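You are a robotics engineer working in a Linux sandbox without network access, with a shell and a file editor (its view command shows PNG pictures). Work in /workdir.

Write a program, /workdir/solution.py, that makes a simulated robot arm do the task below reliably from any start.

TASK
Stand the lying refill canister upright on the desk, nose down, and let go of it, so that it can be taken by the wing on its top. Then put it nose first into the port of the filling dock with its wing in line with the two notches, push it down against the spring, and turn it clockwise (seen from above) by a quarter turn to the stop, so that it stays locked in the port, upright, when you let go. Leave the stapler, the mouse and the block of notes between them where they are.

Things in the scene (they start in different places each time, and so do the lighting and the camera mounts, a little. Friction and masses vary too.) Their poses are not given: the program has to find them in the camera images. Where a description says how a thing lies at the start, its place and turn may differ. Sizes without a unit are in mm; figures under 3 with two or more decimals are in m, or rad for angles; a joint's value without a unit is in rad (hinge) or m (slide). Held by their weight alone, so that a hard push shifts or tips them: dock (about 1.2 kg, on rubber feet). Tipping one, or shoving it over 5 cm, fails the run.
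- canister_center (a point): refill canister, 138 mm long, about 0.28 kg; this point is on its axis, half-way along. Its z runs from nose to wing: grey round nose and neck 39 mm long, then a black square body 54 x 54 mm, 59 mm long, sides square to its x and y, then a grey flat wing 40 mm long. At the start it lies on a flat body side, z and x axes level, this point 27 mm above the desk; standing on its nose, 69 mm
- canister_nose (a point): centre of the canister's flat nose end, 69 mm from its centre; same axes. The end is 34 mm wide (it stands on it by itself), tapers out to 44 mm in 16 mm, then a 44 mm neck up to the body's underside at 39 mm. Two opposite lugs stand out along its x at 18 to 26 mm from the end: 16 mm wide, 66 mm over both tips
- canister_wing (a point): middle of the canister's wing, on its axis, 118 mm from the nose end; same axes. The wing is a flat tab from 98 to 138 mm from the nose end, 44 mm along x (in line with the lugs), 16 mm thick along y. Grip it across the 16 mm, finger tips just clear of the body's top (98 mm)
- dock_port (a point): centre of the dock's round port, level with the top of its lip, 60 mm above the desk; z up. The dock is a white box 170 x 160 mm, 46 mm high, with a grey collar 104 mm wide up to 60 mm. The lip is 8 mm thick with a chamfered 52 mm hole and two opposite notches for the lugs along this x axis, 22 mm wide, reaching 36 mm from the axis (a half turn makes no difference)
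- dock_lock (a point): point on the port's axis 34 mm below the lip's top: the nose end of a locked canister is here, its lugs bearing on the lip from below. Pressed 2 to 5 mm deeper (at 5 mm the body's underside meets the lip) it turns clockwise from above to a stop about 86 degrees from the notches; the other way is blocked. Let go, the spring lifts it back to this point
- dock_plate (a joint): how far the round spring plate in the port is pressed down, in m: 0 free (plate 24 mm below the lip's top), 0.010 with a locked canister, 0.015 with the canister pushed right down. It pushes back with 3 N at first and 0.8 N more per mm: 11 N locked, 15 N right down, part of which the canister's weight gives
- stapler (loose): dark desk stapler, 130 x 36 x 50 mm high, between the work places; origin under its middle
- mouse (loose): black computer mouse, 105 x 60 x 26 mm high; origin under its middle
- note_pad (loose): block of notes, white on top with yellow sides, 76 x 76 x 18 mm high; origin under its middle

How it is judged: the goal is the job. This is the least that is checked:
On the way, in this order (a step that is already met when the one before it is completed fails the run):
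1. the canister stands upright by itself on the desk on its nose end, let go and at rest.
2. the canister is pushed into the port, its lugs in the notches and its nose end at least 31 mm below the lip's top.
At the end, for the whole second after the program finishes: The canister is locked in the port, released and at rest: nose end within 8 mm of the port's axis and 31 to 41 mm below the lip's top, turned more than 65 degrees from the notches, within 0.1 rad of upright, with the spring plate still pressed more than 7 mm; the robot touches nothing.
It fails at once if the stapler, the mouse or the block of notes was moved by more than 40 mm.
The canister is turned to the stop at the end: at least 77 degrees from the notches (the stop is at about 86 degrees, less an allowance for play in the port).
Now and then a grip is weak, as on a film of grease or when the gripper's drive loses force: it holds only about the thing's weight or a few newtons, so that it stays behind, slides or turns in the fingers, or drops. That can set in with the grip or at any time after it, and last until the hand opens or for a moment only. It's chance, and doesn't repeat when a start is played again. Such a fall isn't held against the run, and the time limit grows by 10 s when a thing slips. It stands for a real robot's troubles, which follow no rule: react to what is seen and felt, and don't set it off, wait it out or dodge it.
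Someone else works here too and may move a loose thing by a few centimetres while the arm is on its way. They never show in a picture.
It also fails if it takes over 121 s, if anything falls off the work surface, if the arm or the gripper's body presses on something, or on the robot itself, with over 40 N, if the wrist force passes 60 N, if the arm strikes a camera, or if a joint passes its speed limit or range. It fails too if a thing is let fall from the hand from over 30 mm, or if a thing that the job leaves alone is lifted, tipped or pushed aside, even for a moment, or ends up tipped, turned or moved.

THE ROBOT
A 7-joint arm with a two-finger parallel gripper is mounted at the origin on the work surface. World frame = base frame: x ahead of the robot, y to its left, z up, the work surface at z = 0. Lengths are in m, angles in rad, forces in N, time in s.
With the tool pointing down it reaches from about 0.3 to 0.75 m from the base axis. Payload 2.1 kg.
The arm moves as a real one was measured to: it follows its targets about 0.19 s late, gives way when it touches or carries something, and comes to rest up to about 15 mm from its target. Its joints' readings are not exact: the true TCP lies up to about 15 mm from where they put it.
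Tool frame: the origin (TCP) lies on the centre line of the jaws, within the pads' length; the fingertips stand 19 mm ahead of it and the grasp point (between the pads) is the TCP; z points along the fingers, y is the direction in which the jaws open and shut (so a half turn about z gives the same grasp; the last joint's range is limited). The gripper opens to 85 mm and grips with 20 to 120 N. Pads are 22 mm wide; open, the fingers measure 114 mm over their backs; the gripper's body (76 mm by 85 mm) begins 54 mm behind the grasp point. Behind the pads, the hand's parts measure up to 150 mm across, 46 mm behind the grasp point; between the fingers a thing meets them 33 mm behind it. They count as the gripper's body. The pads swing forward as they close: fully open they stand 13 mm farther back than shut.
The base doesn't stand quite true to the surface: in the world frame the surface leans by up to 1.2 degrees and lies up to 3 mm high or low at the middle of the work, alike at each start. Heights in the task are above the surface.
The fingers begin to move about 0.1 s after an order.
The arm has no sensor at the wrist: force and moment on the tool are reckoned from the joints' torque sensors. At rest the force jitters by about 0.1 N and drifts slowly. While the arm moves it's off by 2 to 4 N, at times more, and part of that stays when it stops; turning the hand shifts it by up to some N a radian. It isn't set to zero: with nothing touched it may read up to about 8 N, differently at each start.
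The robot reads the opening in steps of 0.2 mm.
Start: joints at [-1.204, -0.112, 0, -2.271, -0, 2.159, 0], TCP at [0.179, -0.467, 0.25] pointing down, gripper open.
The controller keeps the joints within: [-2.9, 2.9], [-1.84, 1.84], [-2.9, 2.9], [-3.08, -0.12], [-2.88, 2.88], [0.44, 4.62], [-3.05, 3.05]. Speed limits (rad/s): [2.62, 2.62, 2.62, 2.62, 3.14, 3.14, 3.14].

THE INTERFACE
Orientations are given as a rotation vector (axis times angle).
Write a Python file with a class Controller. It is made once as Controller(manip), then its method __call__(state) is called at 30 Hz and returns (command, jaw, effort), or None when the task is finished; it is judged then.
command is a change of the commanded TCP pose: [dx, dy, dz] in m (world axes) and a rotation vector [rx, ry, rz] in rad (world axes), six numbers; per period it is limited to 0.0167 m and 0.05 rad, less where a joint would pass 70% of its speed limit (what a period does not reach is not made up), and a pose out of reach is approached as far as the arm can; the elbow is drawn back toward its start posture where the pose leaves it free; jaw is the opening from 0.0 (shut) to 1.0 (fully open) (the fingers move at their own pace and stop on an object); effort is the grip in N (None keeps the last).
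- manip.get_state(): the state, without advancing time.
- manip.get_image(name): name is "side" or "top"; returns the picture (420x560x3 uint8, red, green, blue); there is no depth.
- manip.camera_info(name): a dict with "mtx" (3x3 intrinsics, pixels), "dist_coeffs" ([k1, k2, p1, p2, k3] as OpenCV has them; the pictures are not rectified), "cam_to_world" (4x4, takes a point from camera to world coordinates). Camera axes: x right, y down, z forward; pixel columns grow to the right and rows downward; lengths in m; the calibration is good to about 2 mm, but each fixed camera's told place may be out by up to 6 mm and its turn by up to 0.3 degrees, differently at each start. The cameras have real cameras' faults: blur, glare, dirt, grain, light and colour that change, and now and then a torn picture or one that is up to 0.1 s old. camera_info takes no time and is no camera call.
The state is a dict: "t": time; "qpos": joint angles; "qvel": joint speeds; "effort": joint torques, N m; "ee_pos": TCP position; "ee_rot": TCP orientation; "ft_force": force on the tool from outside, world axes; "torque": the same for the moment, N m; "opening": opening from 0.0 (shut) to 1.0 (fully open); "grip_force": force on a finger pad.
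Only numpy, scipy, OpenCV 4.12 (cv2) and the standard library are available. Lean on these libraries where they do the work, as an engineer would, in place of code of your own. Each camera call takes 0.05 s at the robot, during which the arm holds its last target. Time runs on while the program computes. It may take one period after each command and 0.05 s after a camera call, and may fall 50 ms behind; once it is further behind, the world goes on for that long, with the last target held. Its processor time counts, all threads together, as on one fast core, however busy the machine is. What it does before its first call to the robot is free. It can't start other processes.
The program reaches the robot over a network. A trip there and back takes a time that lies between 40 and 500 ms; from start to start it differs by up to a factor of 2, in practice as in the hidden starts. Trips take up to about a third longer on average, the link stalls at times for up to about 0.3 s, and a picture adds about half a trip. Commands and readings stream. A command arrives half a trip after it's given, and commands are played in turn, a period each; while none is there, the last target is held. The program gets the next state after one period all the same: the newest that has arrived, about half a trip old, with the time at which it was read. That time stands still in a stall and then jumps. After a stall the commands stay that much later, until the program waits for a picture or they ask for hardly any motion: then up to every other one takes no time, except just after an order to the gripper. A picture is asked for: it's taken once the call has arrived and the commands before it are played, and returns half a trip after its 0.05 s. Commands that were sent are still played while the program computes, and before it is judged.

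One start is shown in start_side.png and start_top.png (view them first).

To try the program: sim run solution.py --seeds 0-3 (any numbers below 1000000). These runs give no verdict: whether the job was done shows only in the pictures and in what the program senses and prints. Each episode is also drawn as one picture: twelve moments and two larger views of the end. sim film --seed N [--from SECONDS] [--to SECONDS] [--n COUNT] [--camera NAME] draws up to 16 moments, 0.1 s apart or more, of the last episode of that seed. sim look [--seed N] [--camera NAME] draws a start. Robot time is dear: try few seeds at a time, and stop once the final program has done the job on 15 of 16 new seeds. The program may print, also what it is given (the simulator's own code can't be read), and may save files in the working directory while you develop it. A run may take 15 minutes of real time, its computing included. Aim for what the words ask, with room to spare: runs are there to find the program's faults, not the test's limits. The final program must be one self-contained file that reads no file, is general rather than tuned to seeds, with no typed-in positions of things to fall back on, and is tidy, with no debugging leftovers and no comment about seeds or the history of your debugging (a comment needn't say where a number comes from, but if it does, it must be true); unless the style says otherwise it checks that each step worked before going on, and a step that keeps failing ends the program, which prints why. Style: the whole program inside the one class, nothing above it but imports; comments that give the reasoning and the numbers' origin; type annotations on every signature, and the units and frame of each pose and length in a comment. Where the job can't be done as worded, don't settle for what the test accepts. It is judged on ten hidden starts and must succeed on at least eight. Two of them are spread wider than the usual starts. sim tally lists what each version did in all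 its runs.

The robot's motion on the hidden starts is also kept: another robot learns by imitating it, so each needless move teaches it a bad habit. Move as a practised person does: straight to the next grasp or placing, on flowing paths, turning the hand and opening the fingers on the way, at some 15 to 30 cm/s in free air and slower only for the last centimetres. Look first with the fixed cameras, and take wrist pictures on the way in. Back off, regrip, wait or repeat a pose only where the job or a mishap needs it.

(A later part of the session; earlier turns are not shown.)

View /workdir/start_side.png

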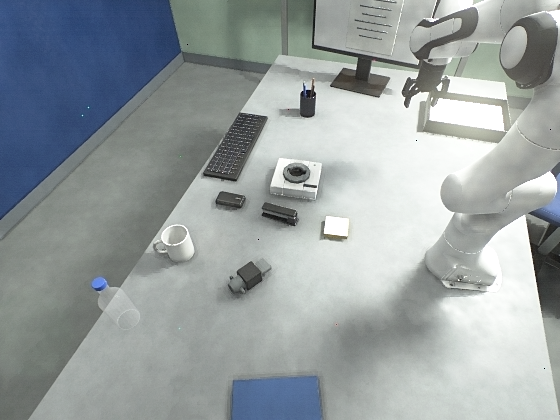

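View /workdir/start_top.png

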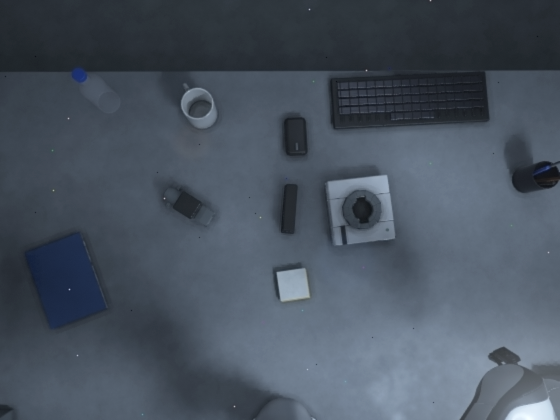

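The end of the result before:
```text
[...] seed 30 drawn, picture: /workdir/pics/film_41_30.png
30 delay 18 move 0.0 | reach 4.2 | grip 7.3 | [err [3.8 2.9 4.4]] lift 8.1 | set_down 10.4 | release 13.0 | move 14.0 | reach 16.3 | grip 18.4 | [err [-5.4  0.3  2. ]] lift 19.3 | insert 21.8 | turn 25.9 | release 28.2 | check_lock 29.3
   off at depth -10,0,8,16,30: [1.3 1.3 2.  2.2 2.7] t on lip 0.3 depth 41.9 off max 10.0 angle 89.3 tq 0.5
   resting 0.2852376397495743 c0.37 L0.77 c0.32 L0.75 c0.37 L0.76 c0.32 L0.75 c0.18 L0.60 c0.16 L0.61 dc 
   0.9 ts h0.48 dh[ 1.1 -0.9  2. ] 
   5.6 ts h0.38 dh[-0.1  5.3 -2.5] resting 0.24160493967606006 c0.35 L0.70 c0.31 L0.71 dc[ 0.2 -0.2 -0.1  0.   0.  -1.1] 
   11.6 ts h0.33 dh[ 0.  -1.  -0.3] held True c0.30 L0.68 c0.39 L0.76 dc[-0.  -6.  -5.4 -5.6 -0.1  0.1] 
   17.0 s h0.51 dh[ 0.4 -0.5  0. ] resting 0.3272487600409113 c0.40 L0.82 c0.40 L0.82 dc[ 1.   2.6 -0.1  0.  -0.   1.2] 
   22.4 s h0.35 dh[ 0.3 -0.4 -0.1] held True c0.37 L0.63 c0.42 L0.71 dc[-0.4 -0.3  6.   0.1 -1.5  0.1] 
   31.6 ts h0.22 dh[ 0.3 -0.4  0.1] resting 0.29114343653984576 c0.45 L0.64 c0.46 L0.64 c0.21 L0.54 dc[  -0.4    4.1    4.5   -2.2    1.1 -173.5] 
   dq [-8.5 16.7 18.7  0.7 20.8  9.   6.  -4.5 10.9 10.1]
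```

```bash
cd /workdir && python3 show.py 30 8 6 30 | cut -c1-190
```

View /workdir/z30.png

```text
delay 18
6.26 stand_up/reach         z59 err [-2.   5.7 31.   0.3 -0.2  2.2] trim [-1.6  2.7  1.8  0.   0.5 -1.3] F [ 3.1 -3.8  3.3] Tz-0.32 gap85.0 g0 
6.54 stand_up/reach         z37 err [ 4.2 15.1 52.1  0.1 -0.   2.1] trim [-0.7  2.8  1.6  0.1  0.4 -1.1] F [ 3.8 -3.1  3.3] Tz-0.13 gap85.0 g0 
6.78 stand_up/reach         z29 err [ 5.4 17.8 49.7  0.   0.8  1. ] trim [ 1.3  2.7  0.9  0.2  0.2 -0.8] F [ 3.8 -3.7  5. ] Tz-0.26 gap85.0 g0 
7.06 stand_up/reach         z29 err [ 0.4  9.2 23.4 -0.1  1.5 -0.2] trim [ 3.3  2.9  0.2  0.2 -0.2 -0.8] F [ 1.8 -1.8  4.2] Tz-0.12 gap85.0 g0 
7.29 stand_up/grip/hold     z29 err [-1.4  0.8  6.7 -0.2  1.2 -0.5] trim [ 3.8  3.2 -0.5  0.2 -0.5 -0.9] F [ 2.6 -1.5  3.7] Tz0.07 gap85.0 g0 
7.51 stand_up/grip/hold     z29 err [-0.8 -0.4  3.3 -0.3  0.9 -0.7] trim [ 3.8  3.2 -0.5  0.2 -0.5 -0.9] F [ 2.4 -1.7  4.2] Tz-0.01 gap85.0 g0 
7.82 stand_up/grip/hold     z29 err [ 2.   1.3  3.6 -0.5  0.4 -0.8] trim [ 3.8  3.2 -0.5  0.2 -0.5 -0.9] F [ 2.1 -1.8  3.4] Tz-0.09 gap85.0 g0 
8.11 stand_up/grip/hold     z29 err [ 3.6  2.8  4.4 -0.6 -0.  -1. ] trim [ 3.8  3.2 -0.5  0.2 -0.5 -0.9] F [ 2.6 -0.8  2.2] Tz0.02 gap52.7 g85 
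8.14 stand_up/lift          z29 err [ 3.8  2.9  4.3 -0.6 -0.  -1. ] trim [ 3.5  3.  -0.1  0.2 -0.5 -0.8] F [ 1.6 -0.7  4.9] Tz-0.09 gap52.7 g86 
8.39 stand_up/lift          z53 err [  3.8   3.1 -19.7  -0.6  -0.   -1.1] trim [ 1.8  1.5  2.   0.1 -0.2 -0.4] F [ 2.4 -0.8  4.6] Tz-0.02 gap52.7 g86 
8.62 stand_up/lift          z97 err [  4.3   5.8 -63.9 -13.1   5.1  -5.9] trim [ 0.9  0.8  3.1  0.  -0.1 -0.2] F [ 2.4 -0.8  4.5] Tz0.01 gap52.7 g86 
8.93 stand_up/lift          z117 err [  4.5   7.3 -82.3 -29.8  12.  -12. ] trim [ 0.5  0.4  3.6  0.  -0.1 -0.1] F [ 2.2 -1.1 -0.7] Tz0.02 gap52.7 g85 
9.10 stand_up/lift          z126 err [  9.8   8.9 -76.6 -45.1  18.  -17.2] trim [ 0.2  0.2  3.9  0.  -0.  -0.1] F [ 3.1 -1.4 -3. ] Tz-0.05 gap52.7 g85 
9.44 stand_up/lift          z128 err [ 16.    3.2 -21.2 -43.2  17.9 -16.5] trim [ 0.1  0.1  4.1  0.  -0.  -0. ] F [ 3.4 -2.9  0.6] Tz-0.13 gap52.7 g85 
9.74 stand_up/lift          z120 err [  7.5  -1.    6.  -41.   17.3 -15.6] trim [ 0.1  0.1  4.2  0.  -0.  -0. ] F [ 1.8 -2.5  2.1] Tz-0.26 gap52.7 g85 
9.98 stand_up/lift          z95 err [ -2.4   1.7  35.  -32.4  13.6 -12.2] trim [ 0.   0.   4.2  0.  -0.  -0. ] F [ 2.9 -2.6  2.5] Tz-0.16 gap52.7 g85 
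10.13 look_at_held/look/hold z93 err [ -9.2   2.8  38.9 -23.3  10.3  -8.4] trim [ 0.   0.   4.2  0.  -0.  -0. ] F [ 3.1 -2.4  2.4] Tz-0.15 gap52.7 g85 
10.36 tand_up/set_down/lower z87 err [-12.6   4.   39.7  -8.1   4.6  -2.4] trim [ 0.4  0.3 10.   1.7 -0.5  0.1] F [ 1.8 -5.1  3.6] Tz-0.79 gap52.7 g85 
12.12 tand_up/set_down/lower z85 err [ 0.  -1.5  2.4 -4.3  0.2 -0.3] trim [ 0.4  0.3 10.   1.7 -0.5  0.1] F [-0.1 -4.8 -0. ] Tz-0.93 gap52.7 g84 
12.37 tand_up/set_down/lower z77 err [ 0.1 -5.  10.2 -7.3  0.3 -0.4] trim [ 0.4  0.3 10.   1.7 -0.5  0.1] F [-0.1 -4.9  0. ] Tz-0.95 gap52.7 g84 
12.65 tand_up/set_down/lower z68 err [-2.1 -4.2 20.7 -6.5  0.5  0. ] trim [ 0.8  0.  10.   1.7 -0.6  0.1] F [ 0.7 -4.9 -0. ] Tz-0.93 gap52.7 g84 
12.80 tand_up/set_down/lower z59 err [-5.5 -0.7 32.2 -3.   0.8  0.8] trim [ 1.2 -0.3 10.   1.8 -0.6  0. ] F [ 0.5 -4.8  2.3] Tz-0.94 gap52.7 g84 
13.03 stand_up/release       z58 err [-4.7 -2.4 19.8 -0.8  0.7  0.2] trim [ 1.2 -0.3 10.   1.8 -0.6  0. ] F [ -0.6 -13.4  16.8] Tz-0.33 gap52.7 g86 
13.31 stand_up/release       z76 err [ 1.9  1.2  2.1  0.7 -0.3  0. ] trim [ 1.2 -0.3 10.   1.8 -0.6  0. ] F [-1.  -5.7  7.6] Tz-0.67 gap52.7 g85 
13.37 stand_up/release/hold  z78 err [ 2.8  1.7 -0.1  0.9 -0.4  0. ] trim [ 1.2 -0.3 10.   1.8 -0.6  0. ] F [-1.2 -5.9  8.3] Tz-0.66 gap52.7 g85 
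13.65 stand_up/release/hold  z78 err [ 3.   1.3 -0.1  1.3 -0.5 -0.1] trim [ 1.2 -0.3 10.   1.8 -0.6  0. ] F [-0.6 -5.   8.6] Tz-0.54 gap52.7 g85 
13.86 stand_up/release/hold  z78 err [ 3.1  1.3  0.1  1.3 -0.6 -0.1] trim [ 1.2 -0.3 10.   1.8 -0.6  0. ] F [ 0.1 -4.5  3.7] Tz-0.69 gap52.7 g85 
13.96 take_wing/move         z78 err [ 3.2  1.3  0.3  1.3 -0.6 -0.1] trim [ 1.1 -0.3  9.2  1.6 -0.6  0. ] F [ 0.1 -4.9  4.6] Tz-0.79 gap57.3 g0 
14.27 take_wing/move         z99 err [  5.   12.8 -15.7   1.3  -1.1  -0.1] trim [ 0.5 -0.1  4.7  0.8 -0.3  0. ] F [ 0.3 -4.7  4.6] Tz-0.89 gap85.0 g0 
14.51 take_wing/move         z145 err [  4.6  23.5 -61.1   5.5   3.3  -7.5] trim [ 0.3 -0.1  2.4  0.4 -0.2  0. ] F [ 0.5 -4.7  4.7] Tz-0.88 gap85.0 g0 
14.80 take_wing/move         z163 err [  4.2  18.5 -77.6  13.8  12.2 -22.4] trim [ 0.1 -0.   1.2  0.2 -0.1  0. ] F [ 0.5 -3.   4.2] Tz-0.66 gap85.0 g0 
15.06 take_wing/move         z172 err [  2.1  -4.7 -52.   21.3  20.5 -35.8] trim [ 0.1 -0.   0.6  0.1 -0.   0. ] F [ 0.8 -3.8  4.4] Tz-0.49 gap85.0 g0 
15.32 take_wing/move         z175 err [  2.7 -18.8 -19.4  22.3  21.9 -39.2] trim [ 0.  -0.   0.3  0.1 -0.   0. ] F [ 1.4 -6.7  3.4] Tz-1.16 gap85.0 g0 
15.61 take_wing/move         z172 err [  7.7 -15.6  -3.9  21.7  22.3 -37.8] trim [ 0.  -0.   0.2  0.  -0.   0. ] F [ 0.2 -5.6  5.5] Tz-1.00 gap85.0 g0 
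15.89 take_wing/move         z161 err [ 15.1 -13.8   9.4  19.9  20.  -34.7] trim [ 0.  -0.   0.1  0.  -0.   0. ] F [ 0.2 -5.1  5.2] Tz-0.72 gap85.0 g0 
16.13 g/look_again/look/hold z158 err [ 19.1  -7.4  12.6  13.4  12.8 -23. ] trim [ 0. -0.  0.  0. -0.  0.] F [-0.3 -6.2  5.4] Tz-0.53 gap85.0 g0 
16.34 take_wing/reach        z156 err [ 16.9  -0.9   9.4   6.4   4.9 -10.9] trim [-4.2 -0.3  0.5 -0.7 -0.8  0.7] F [-0.2 -5.2  5.3] Tz-0.23 gap85.0 g0 
17.34 take_wing/reach        z149 err [ 1.4 -1.2  7.5  0.1  0.3 -0.5] trim [-4.4 -0.5  0.3 -0.7 -0.8  0.7] F [ 0.4 -3.9  4.2] Tz-0.13 gap85.0 g0 
17.61 take_wing/reach        z126 err [ 2.7 -3.5 30.5  0.4  0.9 -1.8] trim [-4.4 -0.5  0.4 -0.6 -0.8  0.6] F [ 0.6 -3.7  4.6] Tz-0.16 gap72.9 g0 
17.85 take_wing/reach        z116 err [ 2.6 -4.3 37.3 -0.   0.7 -1.5] trim [-4.5  0.2  0.4 -0.5 -0.8  0.5] F [ 0.3 -4.2  5.5] Tz-0.07 gap48.1 g0 
18.12 take_wing/reach        z116 err [-1.7 -1.1 21.2 -0.5 -0.  -0.2] trim [-4.3  0.3  0.2 -0.3 -0.6  0.5] F [ 0.5 -5.1  5.5] Tz-0.17 gap48.1 g0 
18.40 take_wing/grip/hold    z116 err [-5.5  0.2  5.3 -0.6  0.1 -0. ] trim [-2.6 -0.2 -0.4 -0.2 -0.7  0.5] F [ 0.5 -5.5  4.2] Tz-0.14 gap48.1 g0 
18.68 take_wing/grip/hold    z116 err [-6.  -0.4  3.2 -0.8  0.3  0.1] trim [-2.6 -0.2 -0.4 -0.2 -0.7  0.5] F [ 0.  -5.   4.4] Tz-0.03 gap48.1 g0 
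18.93 take_wing/grip/hold    z116 err [-6.3 -0.7  2.5 -0.9  0.4  0.2] trim [-2.6 -0.2 -0.4 -0.2 -0.7  0.5] F [-0.  -5.2  4.7] Tz-0.04 gap48.1 g0 
19.18 take_wing/grip/hold    z116 err [-6.  -0.1  2.  -0.8  0.3  0.3] trim [-2.6 -0.2 -0.4 -0.2 -0.7  0.5] F [-0.3 -5.2  5. ] Tz0.04 gap22.3 g0 
19.32 carry/lift             z116 err [-5.4  0.3  1.9 -0.7  0.3  0.3] trim [-2.4 -0.2 -0.1 -0.2 -0.6  0.5] F [-1.  -6.2  4.2] Tz0.11 gap14.8 g78 
19.61 carry/lift             z143 err [ -5.   -0.6 -24.9  -0.7   0.3   0.3] trim [-1.2 -0.1  2.  -0.1 -0.3  0.2] F [-2.2 -5.5  7.9] Tz0.12 gap14.8 g79 
19.88 carry/lift             z196 err [  4.8 -35.6 -78.6  -0.7   0.3  -0. ] trim [-0.6 -0.   3.1 -0.1 -0.2  0.1] F [-2.3 -5.6  7.8] Tz0.11 gap14.8 g79 
20.12 carry/lift             z218 err [  26.2 -109.9 -100.3   -0.7    0.2   -0.9] trim [-0.3 -0.   3.7 -0.  -0.1  0.1] F [-1.1 -6.   0.1] Tz0.11 gap14.8 g78 
20.42 carry/lift             z230 err [  53.9 -185.   -79.7   -0.6    0.1   -1.6] trim [-0.2 -0.   3.9 -0.  -0.   0. ] F [ 1.6 -6.5 -1.4] Tz-0.25 gap14.8 g78 
20.65 carry/lift             z239 err [  74.1 -221.6  -39.1   -0.6   -0.2   -0.8] trim [-0.1 -0.   4.1 -0.  -0.   0. ] F [ 1.1 -8.   1.9] Tz-0.11 gap14.8 g78 
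20.91 carry/lift             z246 err [  77.3 -216.   -26.1   -0.4    0.    -0.4] trim [-0.  -0.   4.2 -0.  -0.   0. ] F [ 2.4 -4.1  0.5] Tz-0.41 gap14.8 g78 
21.22 carry/lift             z230 err [  61.7 -177.3    0.6   -0.5    0.5   -0.5] trim [-0.  -0.   4.2 -0.  -0.   0. ] F [-0.3 -7.   0.3] Tz0.09 gap14.8 g78 
21.46 carry/lift             z203 err [  38.7 -106.2   35.6   -0.5    0.5    0.1] trim [-0.  -0.   4.2 -0.  -0.   0. ] F [ 0.2 -6.6 -0.2] Tz-0.00 gap14.8 g78 
21.55 look_at_held/look/hold z203 err [ 30.1 -79.3  38.5  -0.5   0.4   0.3] trim [-0.  -0.   4.2 -0.  -0.   0. ] F [-0.7 -6.1  0.7] Tz0.20 gap14.8 g78 
21.75 insert                 z202 err [ 16.  -19.5  43.   -0.4  -1.4   0.9] trim [ 3.   3.2  5.6  0.  -1.6 -0.2] F [ 2.9 -4.3  1.3] Tz-0.40 gap14.8 g78 d-68.5 o27.3 a-1.1
22.78 insert                 z202 err [-3.4 -0.8  0.5  0.   0.   0.3] trim [ 3.3  2.1  5.6  0.  -1.6 -0.4] F [-0.6 -6.2  1.9] Tz0.14 gap14.8 g78 d-25.1 o6.8 a-0.4
23.06 insert                 z191 err [-5.5 -3.1 11.3  0.1  0.1  0.3] trim [ 3.4  1.8  5.6  0.  -1.6 -0.4] F [-0.6 -6.1  2.3] Tz0.15 gap14.8 g78 d-25.1 o6.8 a-0.3
23.32 insert                 z178 err [-5.1 -3.3 24.   0.2  0.1  0.3] trim [ 3.6  1.8  5.6 -0.  -1.6 -0.4] F [-0.8 -6.5  2.2] Tz0.20 gap14.8 g78 d-25.4 o6.1 a-0.3
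23.61 insert                 z173 err [-2.4 -0.6 24.8  0.3 -0.3  0.1] trim [ 4.7  2.   5.6 -0.2 -1.4 -0.5] F [-1.3 -6.7  3.4] Tz0.29 gap14.8 g78 d-20.9 o2.0 a-0.1
23.71 insert/push            z172 err [-1.4  0.  21.9  0.3 -0.3  0.1] trim [ 4.7  1.9  5.6 -0.2 -1.4 -0.5] F [-1.3 -6.6  3.8] Tz0.30 gap14.8 g78 d-16.5 o1.4 a-0.1
23.98 insert/push            z160 err [ 0.8  0.7 21.   0.2 -0.   0. ] trim [ 3.7  1.4  5.6 -0.3 -1.4 -0.5] F [-1.1 -6.7  2.8] Tz0.26 gap14.8 g78 d-3.7 o1.5 a-0.0
24.24 insert/push            z148 err [ 1.   0.6 27.7  0.1  0.2  0. ] trim [ 3.3  1.2  5.6 -0.3 -1.5 -0.5] F [-1.7 -5.8  2.5] Tz0.35 gap14.8 g78 d1.7 o1.0 a-0.0
24.51 insert/push            z136 err [ 1.9  0.8 33.3  0.1  0.  -0. ] trim [ 2.8  1.   5.6 -0.3 -1.5 -0.5] F [-0.6 -6.2  3.1] Tz0.15 gap14.8 g78 d7.9 o2.1 a0.0
24.77 insert/push            z126 err [ 0.8  2.  32.5  0.1 -0.1 -0. ] trim [ 2.4  0.5  5.6 -0.3 -1.5 -0.5] F [-1.8 -5.4  6.5] Tz0.15 gap14.8 g79 d18.9 o2.2 a0.0
25.05 insert/push            z121 err [ 0.6  2.1 33.4  0.1 -0.3 -0.1] trim [ 2.4  0.5  5.6 -0.3 -1.5 -0.5] F [-1.2 -5.7 10.9] Tz-0.17 gap14.8 g79 d22.6 o2.6 a0.1
25.23 insert/push            z109 err [ 0.4  2.2 41.8  0.1 -0.5 -0.1] trim [ 2.4  0.5  5.6 -0.3 -1.5 -0.5] F [-1.8 -5.8 13.2] Tz-0.23 gap14.8 g80 d26.2 o2.7 a0.1
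25.53 insert/push            z102 err [ 0.2  2.3 45.5  0.1 -0.6 -0.1] trim [ 2.4  0.5  5.6 -0.3 -1.5 -0.5] F [-2.7 -6.  15.9] Tz-0.19 gap14.8 g80 d29.1 o2.7 a0.1
25.80 insert/push            z101 err [ 2.7  2.3 41.   0.2 -1.2 -0.1] trim [ 2.4  0.5  5.6 -0.3 -1.5 -0.5] F [-2.1 -5.7 15.1] Tz0.12 gap27.2 g4 d34.9 o6.1 a0.1
25.88 turn                   z101 err [ 3.4  2.  37.6  0.2 -1.3 -0.2] trim [ 2.   0.2  5.6 -0.4 -1.3 -0.5] F [-3.7 -3.8 17.8] Tz0.06 gap27.4 g6 d38.5 o6.8 a0.2
26.16 turn                   z101 err [ 3.4  1.9 37.3  0.2 -1.4  4.5] trim [ 0.  -1.2  5.6 -0.5 -0.6 -0.5] F [-5.9 -5.6 23.6] Tz0.07 gap27.4 g9 d38.8 o6.9 a0.2
26.37 turn                   z101 err [ 3.8  0.9 36.6  0.2 -1.7 17.7] trim [-0.7 -1.7  5.6 -0.5 -0.3 -0.5] F [-3.3 -5.2 18.1] Tz0.15 gap34.5 g6 d39.4 o7.6 a0.2
26.70 turn                   z101 err [ 3.9 -0.9 35.6 -0.  -1.9 35.2] trim [-2.2 -1.8  5.6 -0.6  0.1 -0.5] F [-5.4 -4.8 23.7] Tz0.19 gap40.1 g10 d40.4 o8.3 a1.5
26.96 turn                   z101 err [ 2.1 -0.3 35.6 -0.4 -1.9 47.8] trim [-3.5 -3.2  5.6 -0.5  0.7 -0.5] F [-5.5 -5.4 20.8] Tz0.16 gap41.5 g7 d40.4 o7.8 a9.7
27.12 turn                   z101 err [ 1.5 -1.5 35.6 -0.4 -1.9 56.9] trim [-4.3 -2.9  5.6 -0.2  1.  -0.5] F [ -9.7 -13.   35.1] Tz-0.02 gap41.3 g18 d40.4 o8.0 a19.0
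27.48 turn                   z101 err [ 2.8 -2.7 37.7 -0.5 -1.6 43.5] trim [-6.7 -1.9  5.6 -0.2  1.5 -0.5] F [-6.9 -4.8 28.1] Tz-0.01 gap15.1 g84 d38.3 o9.3 a44.6
27.77 turn                   z101 err [ 2.4 -4.6 37.8 -0.4 -0.8 26.3] trim [-7.5 -0.6  5.6  0.   1.6 -0.5] F [-7.2 -7.1 29.2] Tz-0.39 gap15.1 g83 d38.2 o7.8 a65.4
28.03 turn                   z101 err [ 1.1 -5.  37.9 -0.5 -0.2 11.8] trim [-7.5  1.2  5.6  0.2  1.5 -0.5] F [-7.2 -7.6 30.4] Tz-0.21 gap15.1 g86 d38.2 o6.2 a80.7
28.16 turn/release           z104 err [-0.6 -4.4 35.1 -0.5  0.1  7.5] trim [-7.4  2.   5.6  0.2  1.5 -0.5] F [-6.5 -7.9 29.6] Tz-0.09 gap15.1 g86 d38.2 o5.1 a85.0
28.48 turn/release           z127 err [-1.8 -1.7 12.2 -0.2  0.2 -0.8] trim [-7.4  2.   5.6  0.2  1.5 -0.5] F [-5.3 -7.1 30.4] Tz0.49 gap15.1 g90 d38.1 o4.8 a88.9
28.73 turn/release/hold      z144 err [-1.6  0.2 -4.9  0.   0.2 -4.3] trim [-7.4  2.   5.6  0.2  1.5 -0.5] F [-5.3 -8.  30.2] Tz0.53 gap15.1 g92 d38.1 o4.8 a89.3
28.97 turn/release/hold      z144 err [-1.8  0.2 -4.7  0.   0.2 -4.1] trim [-7.4  2.   5.6  0.2  1.5 -0.5] F [-0.9 -7.5 18.3] Tz0.21 gap15.1 g87 d38.1 o4.8 a89.3
29.27 turn/release/hold      z144 err [-1.9 -0.1 -0.6 -0.   0.5 -1.9] trim [-7.4  2.   5.6  0.2  1.5 -0.5] F [ 2.  -3.9 -1.2] Tz-0.65 gap15.1 g78 d38.1 o4.8 a89.3
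29.33 check_lock/move        z144 err [-2.3  0.2 -0.3 -0.   0.6 -1.5] trim [-6.8  1.8  5.1  0.2  1.4 -0.5] F [-0.3 -2.9  4.3] Tz-0.65 gap22.1 g0 d38.1 o4.8 a89.3
29.59 check_lock/move        z159 err [ -2.4   0.5 -14.2  -0.1   0.7  -1.1] trim [-3.5  0.9  2.6  0.1  0.7 -0.2] F [ 0.  -3.   4.2] Tz-0.59 gap59.3 g0 d38.1 o4.8 a89.3
29.81 check_lock/move        z203 err [ -2.4   0.5 -57.8  -0.1   0.7  -1. ] trim [-1.8  0.5  1.4  0.1  0.4 -0.1] F [-0.  -3.1  4.3] Tz-0.58 gap60.0 g0 d38.1 o4.8 a89.3
0.9 _find_dock ['top', 'side'] True d0.50 cpu 0.29 dcan [ 0.  -0.   0.3  0.   0.1  0. ] dhand [0. 0. 0.] dq [-10.  14.  16.  -2.  17.   5.   5.] desk [-3.2  9.5  9.1]
0.9 _find_resting ['top', 'side'] 0.2852376397495743 c0.37 L0.77 c0.32 L0.75 c0.37 L0.76 c0.32 L0.75 c0.18 L0.60 c0.16 L0.61 cpu 0.22 dcan [ 564.6 -205.    20.    40.3  101.9  103.5] dhand [
0.9 _fit_hand ['top', 'side'] None h0.48 cpu 0.06 dcan [-0.9  1.1 -0.5  0.   0.  -0.1] dhand [ 1.1 -0.9  2. ] dq [-9.3 12.2 16.7  0.2 17.4  5.7  5.2] desk [-3.6  9.7  9.2]
5.6 _fit_hand ['top', 'side'] None h0.38 cpu 0.04 dcan [ 4.8  0.8 -0.4 -0.  -0.  -0.2] dhand [-0.1  5.3 -2.5] dq [-5.6 15.  20.3 -1.1 20.9  5.7  5.8] desk [-3.9  9.8  9. ]
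5.6 _find_resting ['top', 'side'] 0.24160493967606006 c0.35 L0.70 c0.31 L0.71 cpu 0.10 dcan [ 0.2 -0.2 -0.1  0.   0.  -1.1] dhand [0.  0.  0.1] dq [-5.6 14.9 20.3 -1.1 20.9  5.7  5.8] desk [
11.6 _fit_hand ['top', 'side'] None h0.33 cpu 0.06 dcan [ 0.1 -1.5  0.1 -0.1 -0.  -0.1] dhand [ 0.  -1.  -0.3] dq [-7.1 15.5 20.7 -1.  21.   7.3  6.1] desk [-3.7 10.2  9.5]
11.6 _find_held ['top', 'side'] True c0.30 L0.68 c0.39 L0.76 cpu 0.09 dcan [-0.  -6.  -5.4 -5.6 -0.1  0.1] dhand [ 0.1 -0.3 -0.3] dq [-7.3 15.7 20.4 -0.7 21.1  8.1  5.9] desk [-3.6 11.  10.2
17.0 _fit_hand ['side'] None h0.51 cpu 0.03 dcan [ 0.  -0.   0.1  0.   0.  -0. ] dhand [ 0.4 -0.5  0. ] dq [-7.8 16.6 20.4  0.4 20.7  8.8  6.4] desk [-3.5 11.  10.2]
17.0 _find_resting ['side'] 0.3272487600409113 c0.40 L0.82 c0.40 L0.82 cpu 0.05 dcan [ 1.   2.6 -0.1  0.  -0.   1.2] dhand [-0.  -0.2  0. ] dq [-7.9 16.6 20.3  0.5 20.7  8.8  6.4] desk [-3.6
22.4 _fit_hand ['side'] None h0.35 cpu 0.02 dcan [ 0.2 -0.4 -0.1  0.  -0.  -0.1] dhand [ 0.3 -0.4 -0.1] dq [-8.3 16.9 19.6  0.7 21.   8.8  6.4] desk [-3.8 10.9 10. ]
22.4 _find_held ['side'] True c0.37 L0.63 c0.42 L0.71 cpu 0.05 dcan [-0.4 -0.3  6.   0.1 -1.5  0.1] dhand [-0.1 -0.1 -0. ] dq [-8.3 16.7 19.5  0.5 20.8  8.8  6.3] desk [-4.  10.8 10.3]
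31.6 _fit_hand ['top', 'side'] None h0.22 cpu 0.05 dcan [ 0.2  0.1 -0.8  0.  -0.  -0. ] dhand [ 0.3 -0.4  0.1] dq [-8.5 16.7 18.7  0.6 20.8  8.9  6. ] desk [-4.4 10.5 10. ]
31.6 _find_resting ['top', 'side'] 0.29114343653984576 c0.45 L0.64 c0.46 L0.64 c0.21 L0.54 cpu 0.09 dcan [  -0.4    4.1    4.5   -2.2    1.1 -173.5] dhand [-0.  0. -0.] dq [-8.5 16.7 18.7  0
```

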